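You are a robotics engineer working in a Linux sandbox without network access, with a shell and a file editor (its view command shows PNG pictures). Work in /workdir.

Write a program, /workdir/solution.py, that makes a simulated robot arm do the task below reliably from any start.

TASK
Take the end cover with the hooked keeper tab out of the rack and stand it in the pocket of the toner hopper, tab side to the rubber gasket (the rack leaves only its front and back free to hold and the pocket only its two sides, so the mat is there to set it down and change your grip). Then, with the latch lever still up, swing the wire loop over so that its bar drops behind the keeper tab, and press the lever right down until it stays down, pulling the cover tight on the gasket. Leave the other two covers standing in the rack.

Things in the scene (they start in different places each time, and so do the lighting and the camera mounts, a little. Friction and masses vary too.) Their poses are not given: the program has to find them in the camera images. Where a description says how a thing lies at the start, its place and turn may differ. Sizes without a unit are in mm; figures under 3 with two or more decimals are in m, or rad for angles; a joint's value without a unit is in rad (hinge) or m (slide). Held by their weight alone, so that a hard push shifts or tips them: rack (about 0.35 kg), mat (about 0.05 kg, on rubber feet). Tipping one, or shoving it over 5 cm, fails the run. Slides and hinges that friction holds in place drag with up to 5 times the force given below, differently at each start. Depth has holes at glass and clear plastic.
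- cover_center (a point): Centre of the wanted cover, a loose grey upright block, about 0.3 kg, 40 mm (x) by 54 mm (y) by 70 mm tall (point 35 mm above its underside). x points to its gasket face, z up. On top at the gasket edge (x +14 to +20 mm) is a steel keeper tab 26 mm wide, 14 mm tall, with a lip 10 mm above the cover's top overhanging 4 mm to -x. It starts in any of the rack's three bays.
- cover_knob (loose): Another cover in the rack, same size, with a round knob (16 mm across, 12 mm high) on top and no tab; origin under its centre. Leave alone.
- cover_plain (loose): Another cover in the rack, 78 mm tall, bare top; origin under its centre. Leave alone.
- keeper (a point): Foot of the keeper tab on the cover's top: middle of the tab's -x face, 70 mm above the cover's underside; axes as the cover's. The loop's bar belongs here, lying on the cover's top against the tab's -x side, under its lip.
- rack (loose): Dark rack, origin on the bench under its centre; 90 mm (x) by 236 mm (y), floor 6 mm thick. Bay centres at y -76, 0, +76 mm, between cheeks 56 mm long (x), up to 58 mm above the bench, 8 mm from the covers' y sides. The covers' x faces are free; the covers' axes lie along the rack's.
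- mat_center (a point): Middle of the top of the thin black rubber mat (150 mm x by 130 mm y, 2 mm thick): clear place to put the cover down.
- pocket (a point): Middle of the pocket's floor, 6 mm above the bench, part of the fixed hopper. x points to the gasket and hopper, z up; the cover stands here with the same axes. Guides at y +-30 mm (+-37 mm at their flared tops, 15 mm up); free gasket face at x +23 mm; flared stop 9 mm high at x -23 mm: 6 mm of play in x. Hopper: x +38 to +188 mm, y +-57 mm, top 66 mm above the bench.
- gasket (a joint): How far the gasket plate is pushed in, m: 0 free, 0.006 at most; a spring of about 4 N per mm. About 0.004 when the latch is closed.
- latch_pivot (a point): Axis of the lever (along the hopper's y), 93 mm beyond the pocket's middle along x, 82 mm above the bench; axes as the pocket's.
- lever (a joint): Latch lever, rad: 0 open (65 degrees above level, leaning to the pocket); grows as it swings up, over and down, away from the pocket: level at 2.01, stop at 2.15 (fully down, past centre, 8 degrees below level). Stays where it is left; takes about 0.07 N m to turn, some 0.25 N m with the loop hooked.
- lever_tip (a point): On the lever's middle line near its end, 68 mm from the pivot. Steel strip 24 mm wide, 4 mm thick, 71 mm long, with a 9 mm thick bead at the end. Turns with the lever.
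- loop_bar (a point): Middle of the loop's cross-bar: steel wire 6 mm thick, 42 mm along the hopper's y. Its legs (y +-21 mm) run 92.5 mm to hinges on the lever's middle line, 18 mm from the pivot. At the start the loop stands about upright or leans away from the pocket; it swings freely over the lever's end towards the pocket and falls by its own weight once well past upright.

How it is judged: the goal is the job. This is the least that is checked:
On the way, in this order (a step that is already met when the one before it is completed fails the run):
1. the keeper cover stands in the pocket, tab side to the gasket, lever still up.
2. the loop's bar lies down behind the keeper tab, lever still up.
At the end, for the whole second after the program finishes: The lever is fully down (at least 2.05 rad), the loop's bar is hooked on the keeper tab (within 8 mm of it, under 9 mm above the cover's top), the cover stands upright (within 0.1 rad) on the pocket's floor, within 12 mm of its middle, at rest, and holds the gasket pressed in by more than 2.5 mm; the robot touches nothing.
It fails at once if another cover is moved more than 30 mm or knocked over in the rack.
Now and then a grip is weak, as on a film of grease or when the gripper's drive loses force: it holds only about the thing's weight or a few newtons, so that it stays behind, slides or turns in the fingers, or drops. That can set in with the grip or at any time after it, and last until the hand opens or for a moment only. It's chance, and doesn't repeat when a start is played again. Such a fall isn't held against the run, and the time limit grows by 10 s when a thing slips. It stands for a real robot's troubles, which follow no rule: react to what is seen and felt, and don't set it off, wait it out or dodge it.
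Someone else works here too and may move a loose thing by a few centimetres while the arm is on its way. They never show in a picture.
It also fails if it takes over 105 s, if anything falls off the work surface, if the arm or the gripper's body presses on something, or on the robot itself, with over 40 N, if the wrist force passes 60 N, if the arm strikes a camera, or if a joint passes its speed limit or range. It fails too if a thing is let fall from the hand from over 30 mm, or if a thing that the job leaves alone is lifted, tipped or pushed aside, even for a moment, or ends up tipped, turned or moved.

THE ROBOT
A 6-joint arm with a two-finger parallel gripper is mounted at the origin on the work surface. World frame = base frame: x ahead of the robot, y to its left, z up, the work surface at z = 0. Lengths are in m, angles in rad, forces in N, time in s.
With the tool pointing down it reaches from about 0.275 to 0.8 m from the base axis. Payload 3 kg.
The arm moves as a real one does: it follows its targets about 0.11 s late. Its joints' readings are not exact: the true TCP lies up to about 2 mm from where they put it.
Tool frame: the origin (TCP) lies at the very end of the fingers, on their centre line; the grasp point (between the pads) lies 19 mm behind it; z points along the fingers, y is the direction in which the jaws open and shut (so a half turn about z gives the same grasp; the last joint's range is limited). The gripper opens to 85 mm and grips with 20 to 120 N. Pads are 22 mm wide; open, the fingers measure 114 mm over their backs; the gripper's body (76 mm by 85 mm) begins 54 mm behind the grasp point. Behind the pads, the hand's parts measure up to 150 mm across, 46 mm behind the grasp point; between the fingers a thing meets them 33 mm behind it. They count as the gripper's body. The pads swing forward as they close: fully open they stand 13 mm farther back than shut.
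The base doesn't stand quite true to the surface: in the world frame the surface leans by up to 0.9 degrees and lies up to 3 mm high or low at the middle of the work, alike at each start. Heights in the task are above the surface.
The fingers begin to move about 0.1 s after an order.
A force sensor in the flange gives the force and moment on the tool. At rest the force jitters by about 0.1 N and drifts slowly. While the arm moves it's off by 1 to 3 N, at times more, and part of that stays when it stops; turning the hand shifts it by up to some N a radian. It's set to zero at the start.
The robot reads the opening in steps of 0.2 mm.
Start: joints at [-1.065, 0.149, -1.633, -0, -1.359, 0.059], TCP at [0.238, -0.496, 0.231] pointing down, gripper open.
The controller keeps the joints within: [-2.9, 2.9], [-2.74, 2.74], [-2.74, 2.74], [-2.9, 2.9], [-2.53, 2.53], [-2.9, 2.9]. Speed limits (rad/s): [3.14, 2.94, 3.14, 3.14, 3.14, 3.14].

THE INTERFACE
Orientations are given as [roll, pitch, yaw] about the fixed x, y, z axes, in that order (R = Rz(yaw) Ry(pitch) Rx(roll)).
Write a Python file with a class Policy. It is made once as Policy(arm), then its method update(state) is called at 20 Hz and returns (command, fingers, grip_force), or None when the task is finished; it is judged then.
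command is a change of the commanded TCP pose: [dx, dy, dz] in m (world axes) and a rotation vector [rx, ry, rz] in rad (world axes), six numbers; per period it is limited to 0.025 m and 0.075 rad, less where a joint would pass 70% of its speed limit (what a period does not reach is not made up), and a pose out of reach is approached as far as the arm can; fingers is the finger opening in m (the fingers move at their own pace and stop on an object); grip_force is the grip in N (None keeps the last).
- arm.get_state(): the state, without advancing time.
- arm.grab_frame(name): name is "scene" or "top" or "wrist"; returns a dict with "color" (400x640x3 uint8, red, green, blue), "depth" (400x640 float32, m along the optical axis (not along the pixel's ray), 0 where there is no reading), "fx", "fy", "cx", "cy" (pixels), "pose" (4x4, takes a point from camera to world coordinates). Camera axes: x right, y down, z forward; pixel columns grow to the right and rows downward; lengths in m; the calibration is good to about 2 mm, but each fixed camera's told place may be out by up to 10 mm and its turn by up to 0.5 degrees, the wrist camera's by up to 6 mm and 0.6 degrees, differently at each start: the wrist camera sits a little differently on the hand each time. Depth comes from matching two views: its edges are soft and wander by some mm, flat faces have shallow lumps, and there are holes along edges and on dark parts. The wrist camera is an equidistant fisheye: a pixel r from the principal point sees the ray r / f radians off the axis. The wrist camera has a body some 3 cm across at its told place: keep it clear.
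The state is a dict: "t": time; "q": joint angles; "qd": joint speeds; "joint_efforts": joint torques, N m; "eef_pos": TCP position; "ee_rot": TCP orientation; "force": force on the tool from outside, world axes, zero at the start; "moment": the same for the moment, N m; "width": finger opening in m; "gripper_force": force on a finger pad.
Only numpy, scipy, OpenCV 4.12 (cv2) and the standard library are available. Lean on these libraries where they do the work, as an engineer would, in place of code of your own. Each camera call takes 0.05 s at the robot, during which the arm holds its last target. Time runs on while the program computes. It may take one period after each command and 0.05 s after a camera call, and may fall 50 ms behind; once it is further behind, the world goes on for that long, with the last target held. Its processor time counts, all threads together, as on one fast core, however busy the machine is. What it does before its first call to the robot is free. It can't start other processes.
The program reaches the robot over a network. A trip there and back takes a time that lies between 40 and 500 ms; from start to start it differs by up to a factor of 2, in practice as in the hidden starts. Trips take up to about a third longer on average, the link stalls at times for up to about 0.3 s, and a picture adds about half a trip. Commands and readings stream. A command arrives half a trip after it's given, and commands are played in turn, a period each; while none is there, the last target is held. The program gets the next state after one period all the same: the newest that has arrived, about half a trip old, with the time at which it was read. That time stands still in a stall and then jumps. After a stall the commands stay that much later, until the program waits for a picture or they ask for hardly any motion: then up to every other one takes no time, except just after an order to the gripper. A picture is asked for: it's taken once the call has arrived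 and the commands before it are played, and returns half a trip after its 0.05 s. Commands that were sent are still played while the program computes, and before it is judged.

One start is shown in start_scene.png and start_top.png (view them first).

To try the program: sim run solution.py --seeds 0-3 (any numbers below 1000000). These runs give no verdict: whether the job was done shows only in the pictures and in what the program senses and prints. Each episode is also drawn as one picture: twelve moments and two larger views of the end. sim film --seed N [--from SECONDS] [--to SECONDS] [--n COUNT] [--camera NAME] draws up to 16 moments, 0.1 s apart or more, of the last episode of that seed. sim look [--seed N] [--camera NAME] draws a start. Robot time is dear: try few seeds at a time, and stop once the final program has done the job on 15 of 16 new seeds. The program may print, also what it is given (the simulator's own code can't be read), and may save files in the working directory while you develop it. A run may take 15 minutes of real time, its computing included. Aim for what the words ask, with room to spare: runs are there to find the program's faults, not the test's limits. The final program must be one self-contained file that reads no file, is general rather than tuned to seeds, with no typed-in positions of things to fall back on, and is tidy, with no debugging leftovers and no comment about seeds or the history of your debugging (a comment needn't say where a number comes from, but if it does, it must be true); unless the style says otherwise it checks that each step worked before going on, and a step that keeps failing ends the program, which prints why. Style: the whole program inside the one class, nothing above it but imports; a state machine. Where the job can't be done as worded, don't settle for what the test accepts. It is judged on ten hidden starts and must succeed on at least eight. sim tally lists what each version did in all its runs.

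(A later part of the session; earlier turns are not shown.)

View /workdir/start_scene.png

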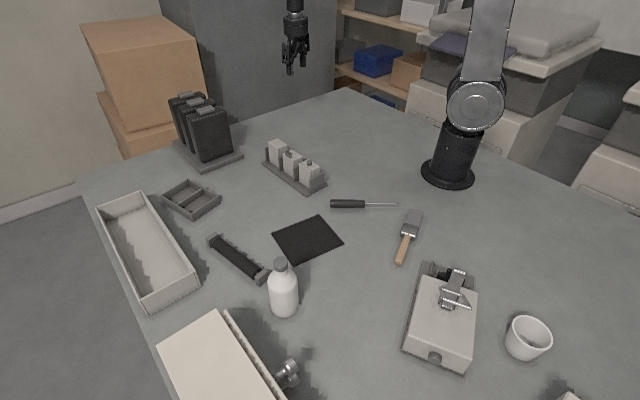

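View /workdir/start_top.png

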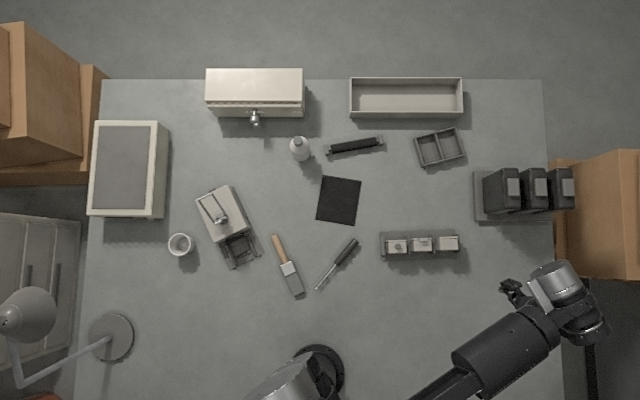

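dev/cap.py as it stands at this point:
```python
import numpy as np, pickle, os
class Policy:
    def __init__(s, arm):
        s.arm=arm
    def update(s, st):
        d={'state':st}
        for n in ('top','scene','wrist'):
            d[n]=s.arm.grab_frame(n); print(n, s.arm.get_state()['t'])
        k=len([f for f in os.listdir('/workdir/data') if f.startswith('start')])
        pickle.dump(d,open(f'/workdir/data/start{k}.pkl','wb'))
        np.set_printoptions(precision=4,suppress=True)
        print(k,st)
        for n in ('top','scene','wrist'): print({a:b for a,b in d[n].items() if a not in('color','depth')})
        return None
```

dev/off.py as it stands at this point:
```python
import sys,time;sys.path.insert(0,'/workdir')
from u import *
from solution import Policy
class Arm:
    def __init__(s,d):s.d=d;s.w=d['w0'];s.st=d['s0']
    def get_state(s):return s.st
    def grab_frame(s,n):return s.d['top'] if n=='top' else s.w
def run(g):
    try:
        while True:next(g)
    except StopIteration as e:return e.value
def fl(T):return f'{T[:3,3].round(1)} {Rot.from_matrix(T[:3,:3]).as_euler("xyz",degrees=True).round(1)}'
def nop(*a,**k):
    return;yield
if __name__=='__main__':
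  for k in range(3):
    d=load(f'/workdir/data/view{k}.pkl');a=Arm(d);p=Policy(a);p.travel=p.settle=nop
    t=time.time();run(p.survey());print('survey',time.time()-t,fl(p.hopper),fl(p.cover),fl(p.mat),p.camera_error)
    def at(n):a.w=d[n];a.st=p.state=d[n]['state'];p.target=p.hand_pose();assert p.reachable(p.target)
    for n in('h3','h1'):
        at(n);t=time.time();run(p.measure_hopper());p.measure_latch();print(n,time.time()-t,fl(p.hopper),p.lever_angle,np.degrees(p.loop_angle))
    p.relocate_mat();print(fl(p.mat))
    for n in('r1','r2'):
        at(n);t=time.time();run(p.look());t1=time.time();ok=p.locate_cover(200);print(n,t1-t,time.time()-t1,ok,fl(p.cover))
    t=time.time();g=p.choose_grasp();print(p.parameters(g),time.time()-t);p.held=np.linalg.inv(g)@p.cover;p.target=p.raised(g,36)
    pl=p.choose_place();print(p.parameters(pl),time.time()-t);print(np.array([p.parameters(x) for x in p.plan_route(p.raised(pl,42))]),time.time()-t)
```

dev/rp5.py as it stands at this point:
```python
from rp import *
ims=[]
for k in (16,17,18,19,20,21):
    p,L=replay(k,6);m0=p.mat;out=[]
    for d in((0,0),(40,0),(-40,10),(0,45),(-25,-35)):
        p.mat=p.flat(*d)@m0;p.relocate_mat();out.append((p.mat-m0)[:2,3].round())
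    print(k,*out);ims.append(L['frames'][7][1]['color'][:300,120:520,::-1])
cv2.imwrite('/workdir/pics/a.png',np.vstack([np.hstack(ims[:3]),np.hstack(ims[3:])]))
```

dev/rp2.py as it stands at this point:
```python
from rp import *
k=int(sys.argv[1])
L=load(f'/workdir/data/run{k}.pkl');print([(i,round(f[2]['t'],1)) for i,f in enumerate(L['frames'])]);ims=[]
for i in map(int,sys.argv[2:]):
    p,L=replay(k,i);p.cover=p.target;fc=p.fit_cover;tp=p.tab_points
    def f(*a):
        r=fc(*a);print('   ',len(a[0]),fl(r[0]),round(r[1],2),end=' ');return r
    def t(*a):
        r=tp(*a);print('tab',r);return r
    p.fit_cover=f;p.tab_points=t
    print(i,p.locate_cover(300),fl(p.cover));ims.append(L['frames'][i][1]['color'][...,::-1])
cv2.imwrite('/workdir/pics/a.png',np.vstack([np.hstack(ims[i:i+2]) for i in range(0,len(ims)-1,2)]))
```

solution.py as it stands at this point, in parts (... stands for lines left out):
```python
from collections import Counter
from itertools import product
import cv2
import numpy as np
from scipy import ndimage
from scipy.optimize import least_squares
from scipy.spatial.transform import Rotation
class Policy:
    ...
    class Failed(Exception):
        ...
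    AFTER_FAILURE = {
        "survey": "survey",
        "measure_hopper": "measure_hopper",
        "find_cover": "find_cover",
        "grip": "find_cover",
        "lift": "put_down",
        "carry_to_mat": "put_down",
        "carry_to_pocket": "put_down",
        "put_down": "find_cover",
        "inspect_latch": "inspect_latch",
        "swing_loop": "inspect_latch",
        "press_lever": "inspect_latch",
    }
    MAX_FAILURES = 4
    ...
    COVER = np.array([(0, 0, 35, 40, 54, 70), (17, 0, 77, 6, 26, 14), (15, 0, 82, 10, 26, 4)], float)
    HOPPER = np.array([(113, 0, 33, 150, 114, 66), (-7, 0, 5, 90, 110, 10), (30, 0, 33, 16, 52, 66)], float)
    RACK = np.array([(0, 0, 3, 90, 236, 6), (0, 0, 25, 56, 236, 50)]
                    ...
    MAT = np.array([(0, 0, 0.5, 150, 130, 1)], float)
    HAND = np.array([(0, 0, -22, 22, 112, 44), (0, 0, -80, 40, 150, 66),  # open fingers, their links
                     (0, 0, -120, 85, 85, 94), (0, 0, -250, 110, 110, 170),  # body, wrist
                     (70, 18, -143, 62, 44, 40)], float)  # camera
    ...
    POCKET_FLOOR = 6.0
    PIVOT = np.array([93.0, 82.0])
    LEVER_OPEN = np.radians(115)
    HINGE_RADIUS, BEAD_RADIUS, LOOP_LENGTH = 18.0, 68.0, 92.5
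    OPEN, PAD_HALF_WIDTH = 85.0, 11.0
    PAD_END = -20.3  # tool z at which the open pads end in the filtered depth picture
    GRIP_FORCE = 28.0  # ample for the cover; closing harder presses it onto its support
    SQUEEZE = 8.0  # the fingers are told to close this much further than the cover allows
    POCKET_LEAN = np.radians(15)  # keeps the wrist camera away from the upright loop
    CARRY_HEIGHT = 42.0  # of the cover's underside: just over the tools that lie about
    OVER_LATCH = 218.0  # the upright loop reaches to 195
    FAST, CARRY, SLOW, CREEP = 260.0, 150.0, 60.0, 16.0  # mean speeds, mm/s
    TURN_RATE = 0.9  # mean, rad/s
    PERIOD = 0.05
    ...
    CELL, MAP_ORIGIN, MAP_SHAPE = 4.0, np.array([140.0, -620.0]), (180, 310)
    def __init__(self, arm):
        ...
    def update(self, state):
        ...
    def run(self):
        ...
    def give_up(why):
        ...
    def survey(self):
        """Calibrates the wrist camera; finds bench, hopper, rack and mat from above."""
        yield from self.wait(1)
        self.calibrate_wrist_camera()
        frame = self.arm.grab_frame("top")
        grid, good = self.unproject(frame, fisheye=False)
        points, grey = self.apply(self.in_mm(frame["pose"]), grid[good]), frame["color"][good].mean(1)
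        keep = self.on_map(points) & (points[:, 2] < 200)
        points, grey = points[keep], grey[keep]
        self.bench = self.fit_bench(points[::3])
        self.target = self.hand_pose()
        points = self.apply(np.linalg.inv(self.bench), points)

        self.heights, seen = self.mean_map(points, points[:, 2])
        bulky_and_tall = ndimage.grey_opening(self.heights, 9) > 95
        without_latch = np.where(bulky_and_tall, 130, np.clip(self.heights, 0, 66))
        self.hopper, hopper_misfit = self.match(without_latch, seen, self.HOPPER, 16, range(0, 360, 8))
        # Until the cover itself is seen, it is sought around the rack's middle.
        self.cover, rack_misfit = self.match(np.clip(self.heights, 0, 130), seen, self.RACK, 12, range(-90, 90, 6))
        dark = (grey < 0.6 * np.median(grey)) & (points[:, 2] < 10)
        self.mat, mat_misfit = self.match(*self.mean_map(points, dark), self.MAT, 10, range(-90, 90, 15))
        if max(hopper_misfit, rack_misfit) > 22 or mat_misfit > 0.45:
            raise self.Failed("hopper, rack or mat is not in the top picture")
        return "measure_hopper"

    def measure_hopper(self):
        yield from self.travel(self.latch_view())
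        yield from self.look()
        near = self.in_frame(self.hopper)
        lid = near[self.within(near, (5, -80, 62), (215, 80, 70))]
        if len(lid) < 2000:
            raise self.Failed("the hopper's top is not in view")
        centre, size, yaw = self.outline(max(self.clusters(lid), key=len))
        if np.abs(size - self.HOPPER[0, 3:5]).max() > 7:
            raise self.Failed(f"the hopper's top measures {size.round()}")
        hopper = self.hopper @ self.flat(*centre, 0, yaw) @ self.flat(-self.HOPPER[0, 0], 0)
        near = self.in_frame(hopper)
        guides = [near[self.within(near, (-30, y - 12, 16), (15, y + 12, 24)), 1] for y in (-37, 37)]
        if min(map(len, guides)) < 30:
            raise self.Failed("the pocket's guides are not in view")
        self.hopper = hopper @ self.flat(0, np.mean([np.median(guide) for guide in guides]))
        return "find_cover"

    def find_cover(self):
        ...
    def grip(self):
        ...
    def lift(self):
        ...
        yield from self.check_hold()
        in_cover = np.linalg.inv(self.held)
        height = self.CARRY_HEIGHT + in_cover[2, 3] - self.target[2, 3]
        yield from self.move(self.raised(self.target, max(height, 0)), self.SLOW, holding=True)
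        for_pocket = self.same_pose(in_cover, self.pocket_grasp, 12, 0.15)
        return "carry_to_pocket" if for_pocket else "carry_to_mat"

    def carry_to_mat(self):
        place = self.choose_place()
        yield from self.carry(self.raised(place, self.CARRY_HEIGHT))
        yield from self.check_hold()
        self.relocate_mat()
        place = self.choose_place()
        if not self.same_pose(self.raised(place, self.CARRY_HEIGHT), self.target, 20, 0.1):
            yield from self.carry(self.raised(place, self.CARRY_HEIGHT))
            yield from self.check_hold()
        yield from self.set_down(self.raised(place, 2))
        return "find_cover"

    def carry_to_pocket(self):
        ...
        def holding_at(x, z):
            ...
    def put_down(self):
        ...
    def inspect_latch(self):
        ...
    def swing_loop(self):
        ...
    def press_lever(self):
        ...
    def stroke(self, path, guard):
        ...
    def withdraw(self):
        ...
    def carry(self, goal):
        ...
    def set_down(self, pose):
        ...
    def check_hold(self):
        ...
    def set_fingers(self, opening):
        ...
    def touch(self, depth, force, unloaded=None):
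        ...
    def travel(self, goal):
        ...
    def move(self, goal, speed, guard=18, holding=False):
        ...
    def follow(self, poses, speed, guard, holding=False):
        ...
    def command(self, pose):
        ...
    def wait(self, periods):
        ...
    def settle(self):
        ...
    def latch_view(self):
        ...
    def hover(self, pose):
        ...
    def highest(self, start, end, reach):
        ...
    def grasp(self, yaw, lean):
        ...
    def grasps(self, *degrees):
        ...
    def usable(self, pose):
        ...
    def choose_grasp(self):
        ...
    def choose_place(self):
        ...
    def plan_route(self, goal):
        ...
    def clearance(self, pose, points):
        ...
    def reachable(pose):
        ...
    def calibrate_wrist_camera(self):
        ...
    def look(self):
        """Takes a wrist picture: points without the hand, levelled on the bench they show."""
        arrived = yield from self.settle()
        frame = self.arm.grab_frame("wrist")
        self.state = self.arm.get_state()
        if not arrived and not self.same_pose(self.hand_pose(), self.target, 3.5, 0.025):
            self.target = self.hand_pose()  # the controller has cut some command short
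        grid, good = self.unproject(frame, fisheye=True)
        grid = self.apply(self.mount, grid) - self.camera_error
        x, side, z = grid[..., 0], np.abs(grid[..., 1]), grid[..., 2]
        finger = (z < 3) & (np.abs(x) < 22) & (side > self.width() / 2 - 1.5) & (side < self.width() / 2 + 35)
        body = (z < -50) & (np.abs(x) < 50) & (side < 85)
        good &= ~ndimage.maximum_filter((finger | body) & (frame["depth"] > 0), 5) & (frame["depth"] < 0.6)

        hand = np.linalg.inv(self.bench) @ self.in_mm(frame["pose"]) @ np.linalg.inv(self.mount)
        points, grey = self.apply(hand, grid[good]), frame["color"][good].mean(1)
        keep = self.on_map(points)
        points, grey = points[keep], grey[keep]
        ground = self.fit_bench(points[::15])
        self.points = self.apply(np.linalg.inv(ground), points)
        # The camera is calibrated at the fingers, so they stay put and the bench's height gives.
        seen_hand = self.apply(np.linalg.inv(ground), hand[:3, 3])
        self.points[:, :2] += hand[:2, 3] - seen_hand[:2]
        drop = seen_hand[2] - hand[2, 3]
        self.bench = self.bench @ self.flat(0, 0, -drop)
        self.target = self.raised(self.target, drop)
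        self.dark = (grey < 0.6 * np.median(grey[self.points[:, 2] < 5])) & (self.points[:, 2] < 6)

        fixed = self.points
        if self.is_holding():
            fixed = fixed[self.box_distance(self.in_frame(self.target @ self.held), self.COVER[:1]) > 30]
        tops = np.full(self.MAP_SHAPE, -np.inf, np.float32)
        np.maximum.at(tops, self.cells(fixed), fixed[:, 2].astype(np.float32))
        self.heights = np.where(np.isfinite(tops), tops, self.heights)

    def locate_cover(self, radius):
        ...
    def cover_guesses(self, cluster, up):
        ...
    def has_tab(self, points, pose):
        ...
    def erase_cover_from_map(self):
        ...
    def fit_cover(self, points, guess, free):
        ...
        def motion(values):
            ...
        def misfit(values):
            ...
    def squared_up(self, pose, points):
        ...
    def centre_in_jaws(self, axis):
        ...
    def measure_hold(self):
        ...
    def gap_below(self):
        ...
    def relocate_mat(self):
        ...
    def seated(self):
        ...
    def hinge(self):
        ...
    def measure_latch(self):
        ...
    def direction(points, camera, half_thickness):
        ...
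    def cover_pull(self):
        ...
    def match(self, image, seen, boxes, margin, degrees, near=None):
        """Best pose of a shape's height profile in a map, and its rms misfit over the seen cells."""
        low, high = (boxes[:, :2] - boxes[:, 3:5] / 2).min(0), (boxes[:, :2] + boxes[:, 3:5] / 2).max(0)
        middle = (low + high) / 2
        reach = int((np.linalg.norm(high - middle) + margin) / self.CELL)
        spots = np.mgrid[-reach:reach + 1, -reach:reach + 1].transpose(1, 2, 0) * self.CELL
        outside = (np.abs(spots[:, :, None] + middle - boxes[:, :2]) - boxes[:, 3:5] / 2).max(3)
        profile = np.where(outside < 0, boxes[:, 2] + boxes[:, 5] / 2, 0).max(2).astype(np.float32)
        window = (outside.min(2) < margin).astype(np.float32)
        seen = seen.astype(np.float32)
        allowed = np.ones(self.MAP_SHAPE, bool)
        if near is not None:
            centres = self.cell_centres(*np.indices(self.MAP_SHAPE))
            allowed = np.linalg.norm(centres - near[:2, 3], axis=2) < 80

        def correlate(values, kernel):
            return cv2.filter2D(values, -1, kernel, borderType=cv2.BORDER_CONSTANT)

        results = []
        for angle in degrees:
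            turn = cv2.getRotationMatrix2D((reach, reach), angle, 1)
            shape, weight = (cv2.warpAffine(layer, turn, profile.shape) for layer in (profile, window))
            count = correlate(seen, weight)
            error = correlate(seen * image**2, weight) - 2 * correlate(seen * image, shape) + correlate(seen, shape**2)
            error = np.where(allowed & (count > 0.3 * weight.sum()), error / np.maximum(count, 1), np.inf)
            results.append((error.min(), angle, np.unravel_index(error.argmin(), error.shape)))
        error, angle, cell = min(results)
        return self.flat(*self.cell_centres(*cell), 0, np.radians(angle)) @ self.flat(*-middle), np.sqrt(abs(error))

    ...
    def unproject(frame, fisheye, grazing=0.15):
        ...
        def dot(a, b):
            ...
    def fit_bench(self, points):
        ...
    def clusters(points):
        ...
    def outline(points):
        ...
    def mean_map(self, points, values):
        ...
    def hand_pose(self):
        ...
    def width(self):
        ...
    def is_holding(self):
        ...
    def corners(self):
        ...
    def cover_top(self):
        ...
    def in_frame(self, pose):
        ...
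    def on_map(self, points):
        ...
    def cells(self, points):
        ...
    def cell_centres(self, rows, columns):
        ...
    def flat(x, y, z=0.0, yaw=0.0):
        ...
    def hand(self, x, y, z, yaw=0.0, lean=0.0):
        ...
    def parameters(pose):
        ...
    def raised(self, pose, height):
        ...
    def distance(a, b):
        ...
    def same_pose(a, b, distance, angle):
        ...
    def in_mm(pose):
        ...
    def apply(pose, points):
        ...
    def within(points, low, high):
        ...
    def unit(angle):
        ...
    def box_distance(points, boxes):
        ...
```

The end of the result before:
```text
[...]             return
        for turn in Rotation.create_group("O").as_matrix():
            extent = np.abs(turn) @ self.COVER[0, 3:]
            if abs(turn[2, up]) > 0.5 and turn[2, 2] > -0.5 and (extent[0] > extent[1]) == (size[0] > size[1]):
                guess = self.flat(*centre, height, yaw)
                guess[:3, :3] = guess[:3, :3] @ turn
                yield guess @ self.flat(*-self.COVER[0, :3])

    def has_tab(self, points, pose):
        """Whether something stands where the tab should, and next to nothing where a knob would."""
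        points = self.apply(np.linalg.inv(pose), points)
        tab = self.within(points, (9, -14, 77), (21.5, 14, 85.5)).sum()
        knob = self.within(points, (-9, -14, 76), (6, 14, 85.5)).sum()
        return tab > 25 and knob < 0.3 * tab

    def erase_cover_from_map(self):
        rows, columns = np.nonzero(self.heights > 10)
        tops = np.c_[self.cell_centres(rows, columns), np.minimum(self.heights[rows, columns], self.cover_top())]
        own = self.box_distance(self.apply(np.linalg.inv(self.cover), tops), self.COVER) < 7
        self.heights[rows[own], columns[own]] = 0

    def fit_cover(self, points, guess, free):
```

```bash
cd /workdir; python3 - <<'E'
s=open('solution.py').read()
def rep(a,b):
    global s
    assert s.count(a)==1,(s.count(a),a)
    s=s.replace(a,b)
rep('''            raise self.Failed("the pocket's guides are not in view")''','''            self.hopper = hopper @ self.flat(2 * self.HOPPER[0, 0], 0, 0, np.pi)
            raise self.Failed("the pocket is not at this end of the hopper")''')
rep("(5, -80, 62), (215, 80, 70)","(5, -88, 62), (220, 88, 70)")
rep('''    def measure_hopper(self):
''','''    def measure_hopper(self):
        """Places the pocket closely, by the outline of the hopper's top and by the two guides."""
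''')
rep('''    def carry_to_mat(self):
''','''    def carry_to_mat(self):
        """Carries the cover over the mat, sees whether that is still there, and sets it down."""
''')
rep("# The camera is calibrated at the fingers, so they stay put and the bench's height gives.","# The camera is calibrated at the fingers: level about them, and take the bench's height as seen.")
open('solution.py','w').write(s)
E
sim run solution.py --seeds 100-107
```

```text
seed 100: ran (56.84 s, 2.39 s of it while the program computed)
  peaks (forces smoothed over 0.04 s; joint_speed as a share of its limit): {'wrist_N': 16.01, 'joint_speed': 0.56}
  printed:
    Latched: lever at 2.14 rad, cover pulled in by about 9 mm.
seed 101: ran (59.14 s, 2.14 s of it while the program computed)
  peaks (forces smoothed over 0.04 s; joint_speed as a share of its limit): {'wrist_N': 19.89, 'joint_speed': 0.5}
  printed:
    Latched: lever at 2.15 rad, cover pulled in by about 8 mm.
seed 102: ran (7.2 s, 0.94 s of it while the program computed)
  peaks (forces smoothed over 0.04 s; joint_speed as a share of its limit): {'wrist_N': 0.5, 'joint_speed': 0.45}
  printed:
    3.7 s, measure_hopper: the hopper's top is not in view
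    4.6 s, measure_hopper: the hopper's top is not in view
    5.2 s, measure_hopper: the hopper's top is not in view
    5.8 s, measure_hopper: the hopper's top is not in view
    Stopping: measure_hopper keeps failing.
seed 103: ran (57.67 s, 2.49 s of it while the program computed)
  peaks (forces smoothed over 0.04 s; joint_speed as a share of its limit): {'wrist_N': 21.35, 'joint_speed': 0.61}
  printed:
    Latched: lever at 2.15 rad, cover pulled in by about 9 mm.
seed 104: ran (67.31 s, 2.44 s of it while the program computed)
  peaks (forces smoothed over 0.04 s; joint_speed as a share of its limit): {'wrist_N': 18.84, 'joint_speed': 0.55}
  printed:
    29.1 s, lift: the cover has slipped in the fingers
    Latched: lever at 2.14 rad, cover pulled in by about 9 mm.
seed 105: ran (59.65 s, 2.53 s of it while the program computed)
  peaks (forces smoothed over 0.04 s; joint_speed as a share of its limit): {'wrist_N': 17.09, 'joint_speed': 0.56}
  printed:
    Latched: lever at 2.15 rad, cover pulled in by about 8 mm.
seed 106: ran (59.43 s, 2.67 s of it while the program computed)
  peaks (forces smoothed over 0.04 s; joint_speed as a share of its limit): {'wrist_N': 17.34, 'joint_speed': 0.62}
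  printed:
    Latched: lever at 2.15 rad, cover pulled in by about 9 mm.
seed 107: ran (62.35 s, 2.96 s of it while the program computed)
  peaks (forces smoothed over 0.04 s; joint_speed as a share of its limit): {'wrist_N': 25.09, 'joint_speed': 0.65}
  printed:
    Latched: lever at 2.14 rad, cover pulled in by about 9 mm.
seed 100 drawn, picture: /workdir/pics/film_42_100.png
seed 101 drawn, picture: /workdir/pics/film_42_101.png
seed 102 drawn, picture: /workdir/pics/film_42_102.png
seed 103 drawn, picture: /workdir/pics/film_42_103.png
seed 104 drawn, picture: /workdir/pics/film_42_104.png
seed 105 drawn, picture: /workdir/pics/film_42_105.png
seed 106 drawn, picture: /workdir/pics/film_42_106.png
seed 107 drawn, picture: /workdir/pics/film_42_107.png
8 run
```

```bash
cd /workdir; sim run dev/cap.py --seeds 102 >/dev/null; cd dev; cat > v7.py <<'E'
from off import *
d=load('/workdir/data/start8.pkl');d['w0']=d['wrist'];d['s0']=d['state'];p=Policy(Arm(d));m=p.match;ims=[]
def mm(*a):
    r=m(*a);print(fl(r[0]),round(float(r[1]),2));ims.append(cv2.resize(col(a[0],0,max(a[0].max(),1),a[1])[::-1,::-1],None,fx=2,fy=2));return r
p.match=mm;run(p.survey())
cv2.imwrite('/workdir/pics/a.png',np.vstack([np.hstack([d['top']['color'][:360,:620,::-1],ims[0]]),np.hstack(ims[1:])]))
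E
python3 v7.py
```

View /workdir/pics/a.png

```text
[ 187.9 -532.4    0. ] [   0.    0. -128.] 7.41
[ 522. -214.    0.] [0. 0. 0.] 10.38
[466.  14.   0.] [  0.   0. -15.] 0.18
```

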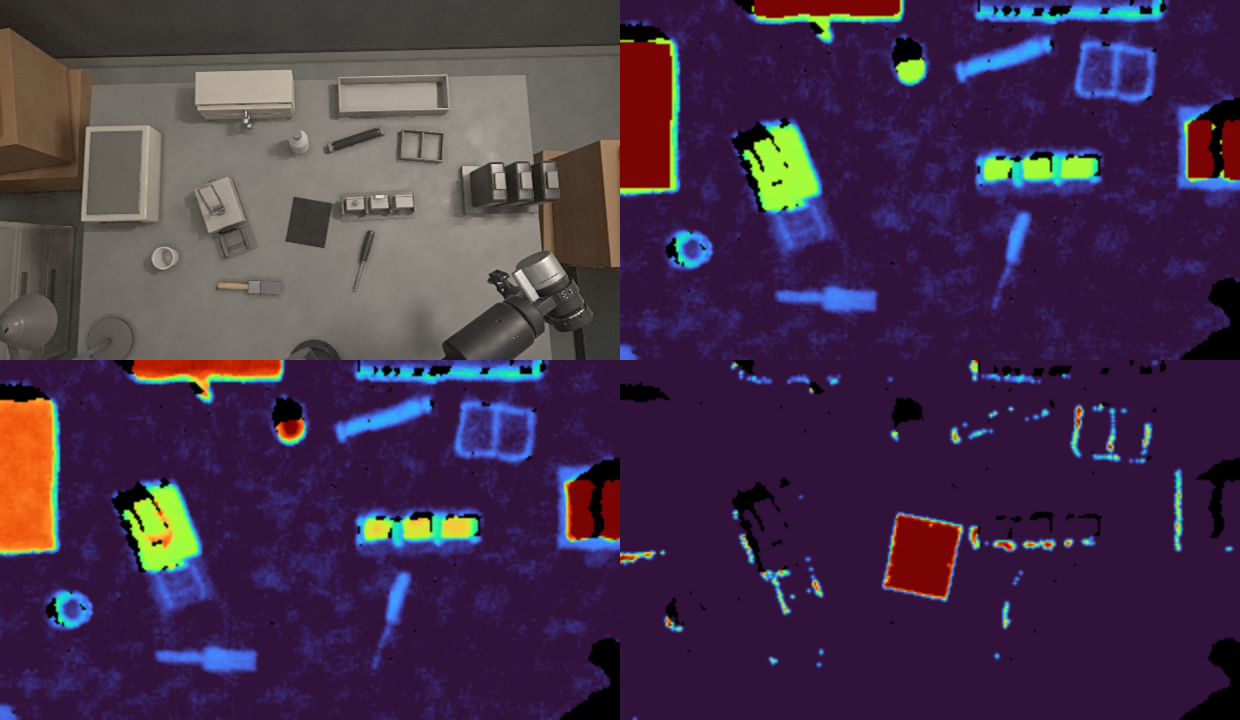

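```bash
cd /workdir; python3 - <<'E'
s=open('solution.py').read()
def rep(a,b):
    global s
    assert s.count(a)==1,(s.count(a),a)
    s=s.replace(a,b)
rep('''        """Best pose of a shape's height profile in a map, and its rms misfit over the seen cells."""''',
'''        """Best pose of a shape's height profile in a map, and its rms misfit over the seen cells.

        Most of the shape must be in view, unless it is sought near a known pose.
        """''')
rep('''        allowed = np.ones(self.MAP_SHAPE, bool)
''','''        allowed, in_view = True, 0.6
''')
rep('''            allowed = np.linalg.norm(centres - near[:2, 3], axis=2) < 80
''','''            allowed, in_view = np.linalg.norm(centres - near[:2, 3], axis=2) < 80, 0.25
''')
rep('''            count = correlate(seen, weight)
''','''            visible = correlate(seen, shape) > in_view * shape.sum()
''')
rep("np.where(allowed & (count > 0.3 * weight.sum()), error / np.maximum(count, 1), np.inf)","np.where(allowed & visible, error / np.maximum(correlate(seen, weight), 1), np.inf)")
open('solution.py','w').write(s)
E
cd dev; cat > rp7.py <<'E'
from off import *
D=[];seen=set()
for k in range(22):
    L=load(f'/workdir/data/run{k}.pkl');F=L['frames'];key=tuple((L['hopper'][:2,3]/8).round())
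    if key not in seen:seen.add(key);D.append({'w0':F[0][1],'top':F[1][1],'s0':L['ticks'][0][1]})
d=load('/workdir/data/start8.pkl');d['w0']=d['wrist'];d['s0']=d['state'];D.append(d)
for d in D:
    p=Policy(Arm(d));m=p.match;o=[]
    def mm(*a):
        r=m(*a);c=p.cell_centres(*np.indices(p.MAP_SHAPE));ctr=p.apply(r[0],a[2][0,:3])[:2];own=np.linalg.norm(c-ctr,axis=2)<130
        vis=a[1][p.box_distance(p.apply(np.linalg.inv(r[0]),np.c_[c.reshape(-1,2),np.full(c.size//2,.5)]),a[2][:1]).reshape(p.MAP_SHAPE)<0].mean()
        r2=m(np.where(own,0,a[0]).astype(np.float32),a[1]|own,*a[2:])
        o.append(f'{r[0][:2,3].round()} {r[1]:.2f} next {r2[1]:.2f} vis {vis:.2f} |');return r
    p.match=mm;run(p.survey());print(*o)
E
python3 rp7.py; python3 rp5.py
```

```text
[537. 159.] 8.37 next 31.39 vis 0.93 | [ 582. -278.] 9.19 next 32.31 vis 0.87 | [546. -34.] 0.21 next 0.75 vis 1.00 |
[520. 266.] 9.01 next 30.61 vis 0.90 | [ 542. -250.] 8.49 next 32.71 vis 0.90 | [458.  62.] 0.17 next 0.76 vis 1.00 |
[500.  70.] 8.37 next 32.34 vis 0.90 | [ 506. -350.] 11.00 next 33.06 vis 0.96 | [ 530. -114.] 0.15 next 0.72 vis 1.00 |
[394. 242.] 9.14 next 31.09 vis 0.94 | [ 590. -282.] 9.93 next 30.64 vis 0.87 | [518.  58.] 0.15 next 0.76 vis 1.00 |
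[421. 299.] 9.53 next 31.50 vis 0.92 | [ 486. -226.] 10.54 next 32.36 vis 0.95 | [626.  46.] 0.24 next 0.79 vis 0.97 |
[516. 218.] 8.80 next 31.36 vis 0.92 | [ 526. -250.] 8.51 next 31.60 vis 0.91 | [498.  34.] 0.24 next 0.76 vis 1.00 |
[416. 170.] 10.18 next 32.22 vis 0.94 | [ 538. -266.] 8.90 next 32.67 vis 0.93 | [502. -34.] 0.22 next 0.74 vis 1.00 |
[505. 351.] 8.63 next 32.53 vis 0.90 | [ 394. -222.] 14.27 next 31.88 vis 0.97 | [554.  62.] 0.16 next 0.70 vis 1.00 |
[472. 246.] 7.78 next 32.03 vis 0.92 | [ 534. -290.] 9.80 next 32.13 vis 0.96 | [458. -70.] 0.23 next 0.80 vis 1.00 |
[452. 274.] 8.40 next 31.97 vis 0.94 | [ 610. -342.] 10.64 next 33.03 vis 0.94 | [434.  66.] 0.24 next 0.76 vis 1.00 |
[473. 183.] 9.61 next 32.30 vis 0.90 | [ 538. -322.] 10.15 next 32.23 vis 0.96 | [490.  -6.] 0.17 next 0.75 vis 1.00 |
[541.  83.] 9.60 next 31.83 vis 0.94 | [ 406. -366.] 9.68 next 32.11 vis 0.96 | [602. -78.] 0.15 next 0.73 vis 0.98 |
[365. 351.] 8.92 next 32.57 vis 0.86 | [ 418. -218.] 9.91 next 32.52 vis 0.98 | [434.  18.] 0.18 next 0.78 vis 1.00 |
[533. 119.] 8.83 next 32.54 vis 0.91 | [ 466. -318.] 9.78 next 32.02 vis 0.96 | [558. -38.] 0.19 next 0.76 vis 1.00 |
[432. 290.] 9.88 next 32.65 vis 0.86 | [ 438. -318.] 11.41 next 32.59 vis 0.98 | [530. -78.] 0.24 next 0.79 vis 0.89 |
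[456. 202.] 8.69 next 31.35 vis 0.93 | [ 586. -162.] 9.55 next 32.68 vis 0.87 | [ 418. -118.] 0.16 next 0.70 vis 1.00 |
[469. 323.] 9.58 next 31.81 vis 0.90 | [ 502. -206.] 9.46 next 32.72 vis 0.93 | [466.  74.] 0.15 next 0.77 vis 1.00 |
[400. 314.] 9.58 next 32.91 vis 0.87 | [ 490. -146.] 13.00 next 32.66 vis 0.92 | [418. 118.] 0.16 next 0.78 vis 1.00 |
[424. 254.] 9.28 next 31.43 vis 0.88 | [ 522. -214.] 10.38 next 32.11 vis 0.93 | [466.  14.] 0.18 next 0.82 vis 1.00 |
16 [-8. -8.] [-8. -8.] [-8. -8.] [-8. -8.] [-8. -8.]
17 [-4.  4.] [-4.  4.] [-4.  4.] [-4.  4.] [-4.  4.]
18 [0. 8.] [0. 8.] [0. 8.] [0. 8.] [0. 8.]
19 [4. 4.] [4. 4.] [4. 4.] [4. 4.] [4. 4.]
20 [8. 0.] [8. 0.] [8. 0.] [8. 0.] [8. 0.]
21 [  8. -12.] [  8. -12.] [  8. -12.] [  8. -12.] [  8. -12.]
```

```bash
cd /workdir; sed -i 's/mat_misfit > 0.45/mat_misfit > 0.55/' solution.py; sim run solution.py --seeds 102 | grep -v drawn; sim run solution.py --seeds 200-207 | grep -v -e drawn -e printed
```

```text
seed 102: ran (60.88 s, 2.67 s of it while the program computed)
  peaks (forces smoothed over 0.04 s; joint_speed as a share of its limit): {'wrist_N': 21.69, 'joint_speed': 0.53}
  printed:
    Latched: lever at 2.14 rad, cover pulled in by about 8 mm.
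1 run
seed 200: ran (62.25 s, 2.77 s of it while the program computed)
  peaks (forces smoothed over 0.04 s; joint_speed as a share of its limit): {'wrist_N': 25.9, 'joint_speed': 0.58}
    Latched: lever at 2.14 rad, cover pulled in by about 10 mm.
seed 201: ran (73.45 s, 3.13 s of it while the program computed)
  peaks (forces smoothed over 0.04 s; joint_speed as a share of its limit): {'wrist_N': 22.79, 'joint_speed': 0.52}
    Latched: lever at 2.15 rad, cover pulled in by about 10 mm.
seed 202: ran (54.99 s, 2.33 s of it while the program computed)
  peaks (forces smoothed over 0.04 s; joint_speed as a share of its limit): {'wrist_N': 17.96, 'joint_speed': 0.57}
    Latched: lever at 2.15 rad, cover pulled in by about 8 mm.
seed 203: ran (63.79 s, 2.63 s of it while the program computed)
  peaks (forces smoothed over 0.04 s; joint_speed as a share of its limit): {'wrist_N': 19.02, 'joint_speed': 0.64}
    Latched: lever at 2.15 rad, cover pulled in by about 10 mm.
seed 204: ran (59.41 s, 2.36 s of it while the program computed)
  peaks (forces smoothed over 0.04 s; joint_speed as a share of its limit): {'wrist_N': 23.12, 'joint_speed': 0.52}
    Latched: lever at 2.15 rad, cover pulled in by about 10 mm.
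seed 205: ran (65.43 s, 2.65 s of it while the program computed)
  peaks (forces smoothed over 0.04 s; joint_speed as a share of its limit): {'wrist_N': 20.25, 'joint_speed': 0.52}
    Latched: lever at 2.15 rad, cover pulled in by about 9 mm.
seed 206: ran (58.72 s, 2.48 s of it while the program computed)
  peaks (forces smoothed over 0.04 s; joint_speed as a share of its limit): {'wrist_N': 22.82, 'joint_speed': 0.61}
    Latched: lever at 2.15 rad, cover pulled in by about 9 mm.
seed 207: ran (58.05 s, 2.0 s of it while the program computed)
  peaks (forces smoothed over 0.04 s; joint_speed as a share of its limit): {'wrist_N': 17.55, 'joint_speed': 0.52}
    Latched: lever at 2.15 rad, cover pulled in by about 10 mm.
8 run
```

```bash
cd /workdir; sim run solution.py --seeds 208-215 | grep -v -e drawn -e printed; sim tally | tail -30; python3 - <<'E'
import cv2,glob,numpy as np
ims=[]
for s in range(200,216):
    im=cv2.imread(sorted(glob.glob(f'pics/film_*_{s}.png'))[-1]);a=im[675:,:600][40:300,200:400];b=cv2.resize(im[675:,600:][110:330,130:480],(260*350//220,260))
    t=np.hstack([a,b]);cv2.putText(t,str(s),(2,16),0,.6,(0,255,255),2);ims.append(t)
ims+= [ims[0]*0]*2
cv2.imwrite('pics/a.png',np.vstack([np.hstack(ims[i:i+3]) for i in range(0,18,3)]))
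E
```

View /workdir/pics/a.png

```text
seed 208: ran (59.28 s, 2.49 s of it while the program computed)
  peaks (forces smoothed over 0.04 s; joint_speed as a share of its limit): {'wrist_N': 20.78, 'joint_speed': 0.59}
    Latched: lever at 2.15 rad, cover pulled in by about 9 mm.
seed 209: ran (58.59 s, 2.33 s of it while the program computed)
  peaks (forces smoothed over 0.04 s; joint_speed as a share of its limit): {'wrist_N': 18.14, 'joint_speed': 0.58}
    Latched: lever at 2.15 rad, cover pulled in by about 10 mm.
seed 210: ran (58.88 s, 2.48 s of it while the program computed)
  peaks (forces smoothed over 0.04 s; joint_speed as a share of its limit): {'wrist_N': 14.52, 'joint_speed': 0.6}
    Latched: lever at 2.16 rad, cover pulled in by about 10 mm.
seed 211: ran (59.82 s, 2.48 s of it while the program computed)
  peaks (forces smoothed over 0.04 s; joint_speed as a share of its limit): {'wrist_N': 16.79, 'joint_speed': 0.6}
    Latched: lever at 2.15 rad, cover pulled in by about 9 mm.
seed 212: ran (57.41 s, 2.77 s of it while the program computed)
  peaks (forces smoothed over 0.04 s; joint_speed as a share of its limit): {'wrist_N': 15.43, 'joint_speed': 0.58}
    Latched: lever at 2.15 rad, cover pulled in by about 10 mm.
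seed 213: ran (57.97 s, 2.67 s of it while the program computed)
  peaks (forces smoothed over 0.04 s; joint_speed as a share of its limit): {'wrist_N': 16.92, 'joint_speed': 0.57}
    Latched: lever at 2.16 rad, cover pulled in by about 9 mm.
seed 214: ran (56.52 s, 2.67 s of it while the program computed)
  peaks (forces smoothed over 0.04 s; joint_speed as a share of its limit): {'wrist_N': 19.12, 'joint_speed': 0.51}
    Latched: lever at 2.14 rad, cover pulled in by about 9 mm.
seed 215: ran (73.8 s, 3.11 s of it while the program computed)
  peaks (forces smoothed over 0.04 s; joint_speed as a share of its limit): {'wrist_N': 18.24, 'joint_speed': 0.59}
    Latched: lever at 2.15 rad, cover pulled in by about 9 mm.
8 run
versions 1-7: 20 runs
version 8, dev/logged.py: 1 runs, on seeds 7; peak wrist force 22 N, highest fall 1 mm, largest shift of a thing to be left alone 2 mm
version 9, dev/logged.py: 1 runs, on seeds 6; peak wrist force 20 N, highest fall 1 mm, largest shift of a thing to be left alone 42 mm
version 10, dev/logged.py: 1 runs, on seeds 8; peak wrist force 16 N, highest fall 1 mm, largest shift of a thing to be left alone 4 mm
version 11, dev/logged.py: 1 runs, on seeds 9; peak wrist force 17 N, highest fall 28 mm, largest shift of a thing to be left alone 0 mm
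version 12, dev/logged.py: 1 runs, on seeds 10; peak wrist force 35 N, highest fall 21 mm, largest shift of a thing to be left alone 2 mm
version 13, dev/logged.py: 1 runs, on seeds 11; peak wrist force 17 N, highest fall 15 mm, largest shift of a thing to be left alone 1 mm
version 14, dev/logged.py: 1 runs, on seeds 8; peak wrist force 41 N, highest fall 0 mm, largest shift of a thing to be left alone 0 mm
version 15, dev/logged.py: 1 runs, on seeds 12; peak wrist force 12 N, highest fall 21 mm, largest shift of a thing to be left alone 2 mm
version 16, dev/logged.py: 1 runs, on seeds 4; peak wrist force 18 N, highest fall 2 mm, largest shift of a thing to be left alone 2 mm
version 17, dev/logged.py: 6 runs, on seeds 20-25; peak wrist force 25 N, highest fall 0 mm, largest shift of a thing to be left alone 1 mm
version 18, solution.py: 8 runs, on seeds 100-107; peak wrist force 25 N, highest fall 0 mm, largest shift of a thing to be left alone 2 mm
version 19, solution.py as it stands: 17 runs, on seeds 102,200-215; peak wrist force 26 N, highest fall 0 mm, largest shift of a thing to be left alone 2 mm
```

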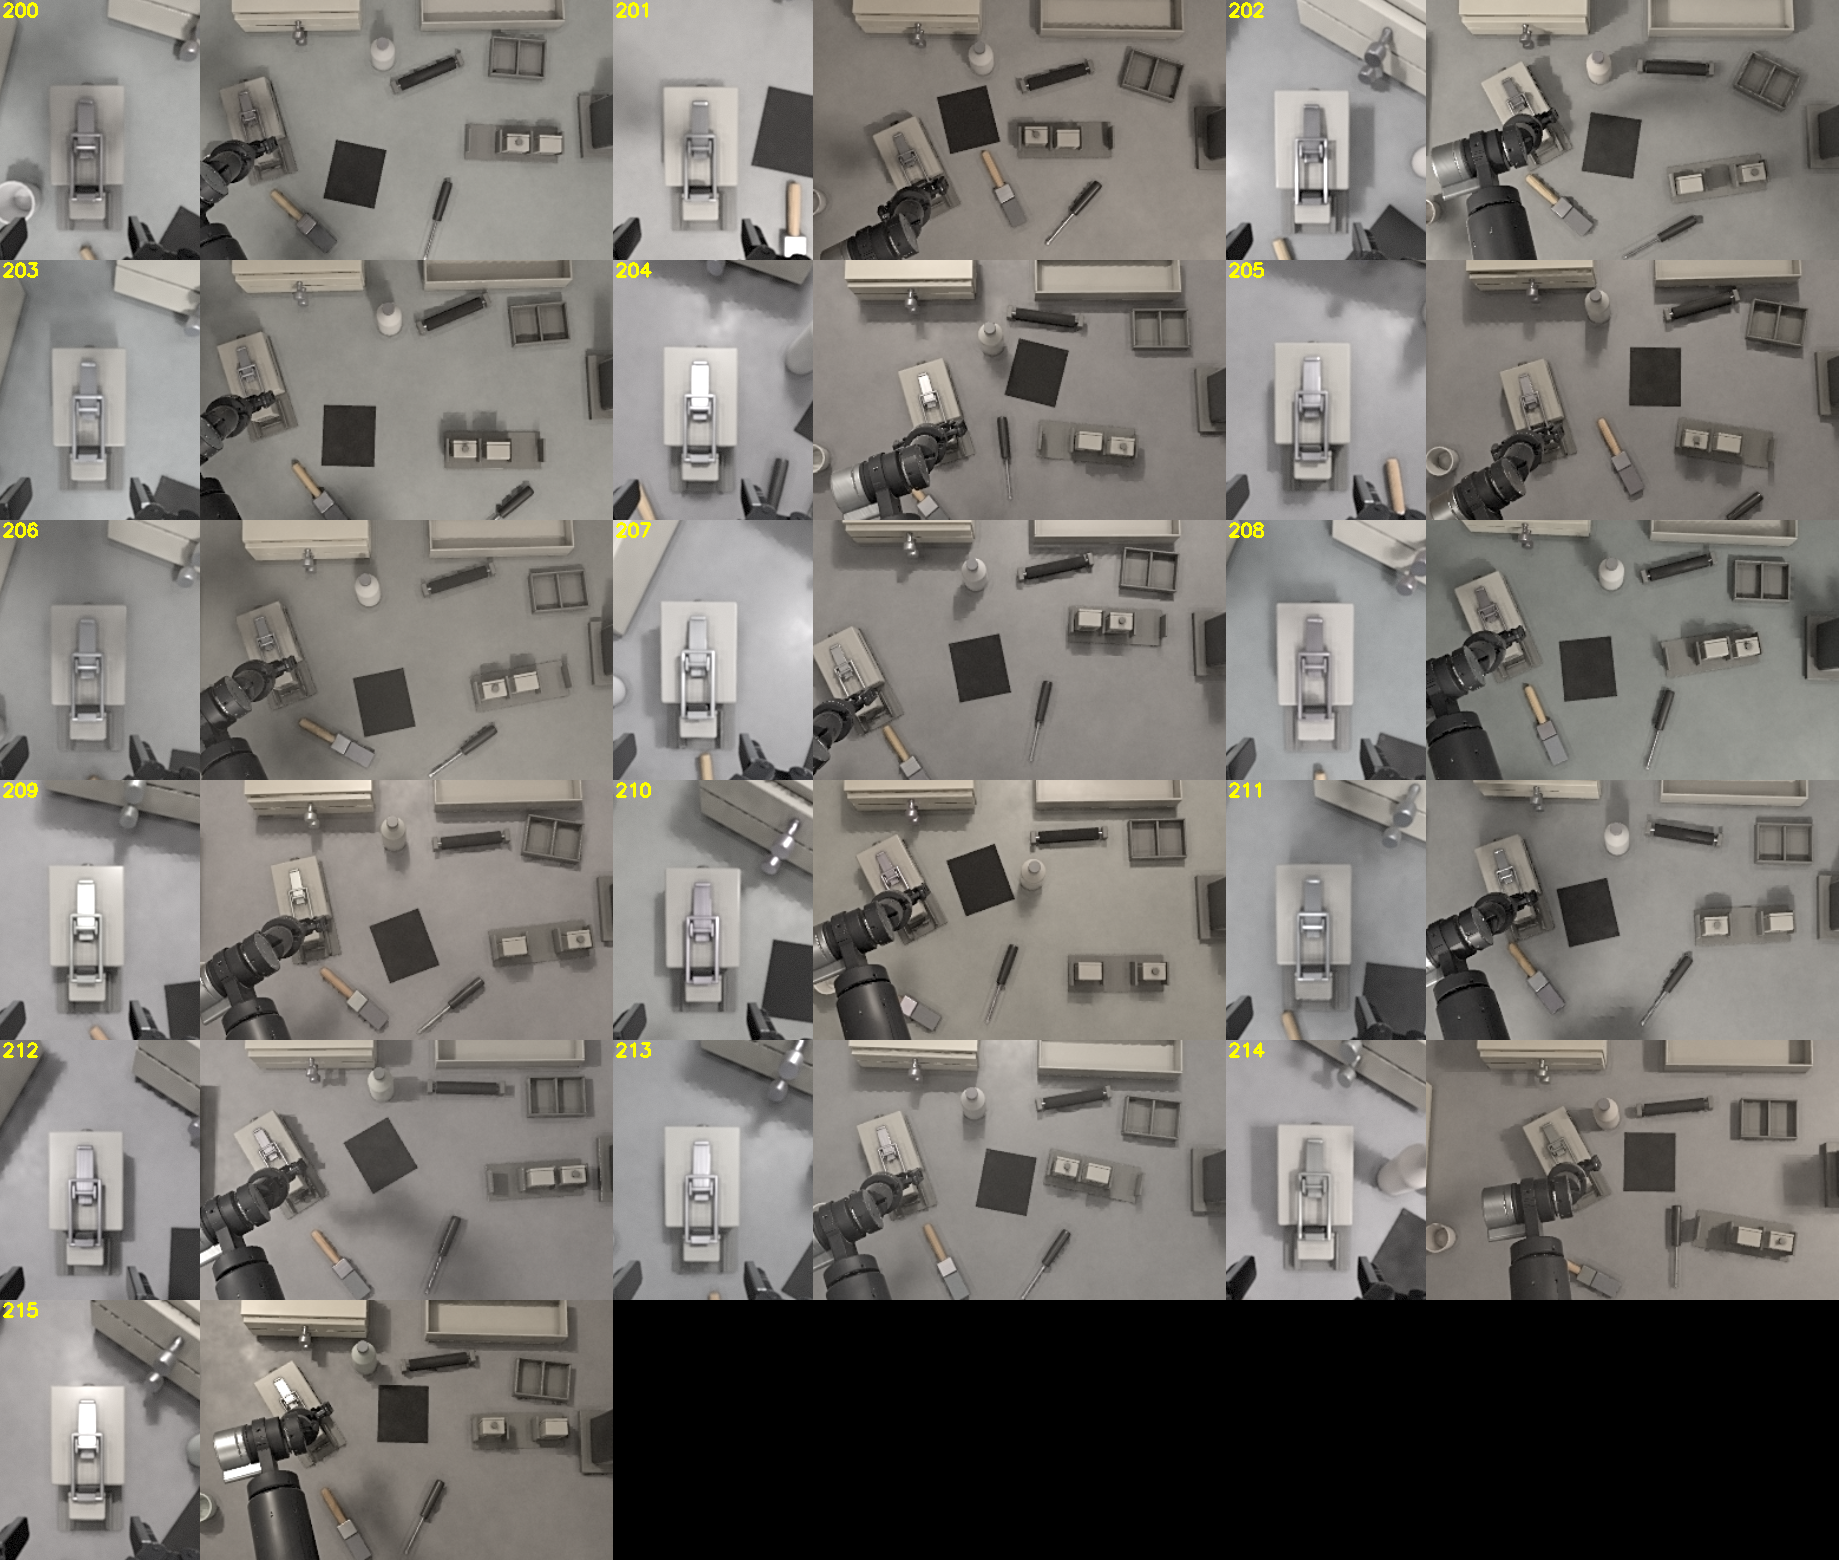

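```bash
cd /workdir; python3 - <<'E'
import cv2,glob,numpy as np
cv2.imwrite('pics/a.png',np.vstack([cv2.imread(sorted(glob.glob(f'pics/film_*_{s}.png'))[-1])[:675] for s in (201,215)]))
E
python3 -m pyflakes solution.py 2>/dev/null; wc -l solution.py; awk 'length>120' solution.py; grep -n -i -E "seed|debug|open\(" solution.py; head -20 solution.py
```

View /workdir/pics/a.png

```text
941 solution.py
from collections import Counter
from itertools import product

import cv2
import numpy as np
from scipy import ndimage
from scipy.optimize import least_squares
from scipy.spatial.transform import Rotation


class Policy:
    """Moves the keeper cover from the rack to the hopper's pocket and latches it.

    Each state is a generator that yields one command per period and returns the next
    state's name, or raises Failed. Lengths are in mm and poses are 4x4 matrices in the
    bench frame (the world frame laid onto the bench). The hopper's frame lies on the bench
    under the pocket's middle, a cover's in the middle of its underside. The jaws are kept
    level, so a yaw and a lean (wrist away from the camera's side) give the hand's turn.
    """
```

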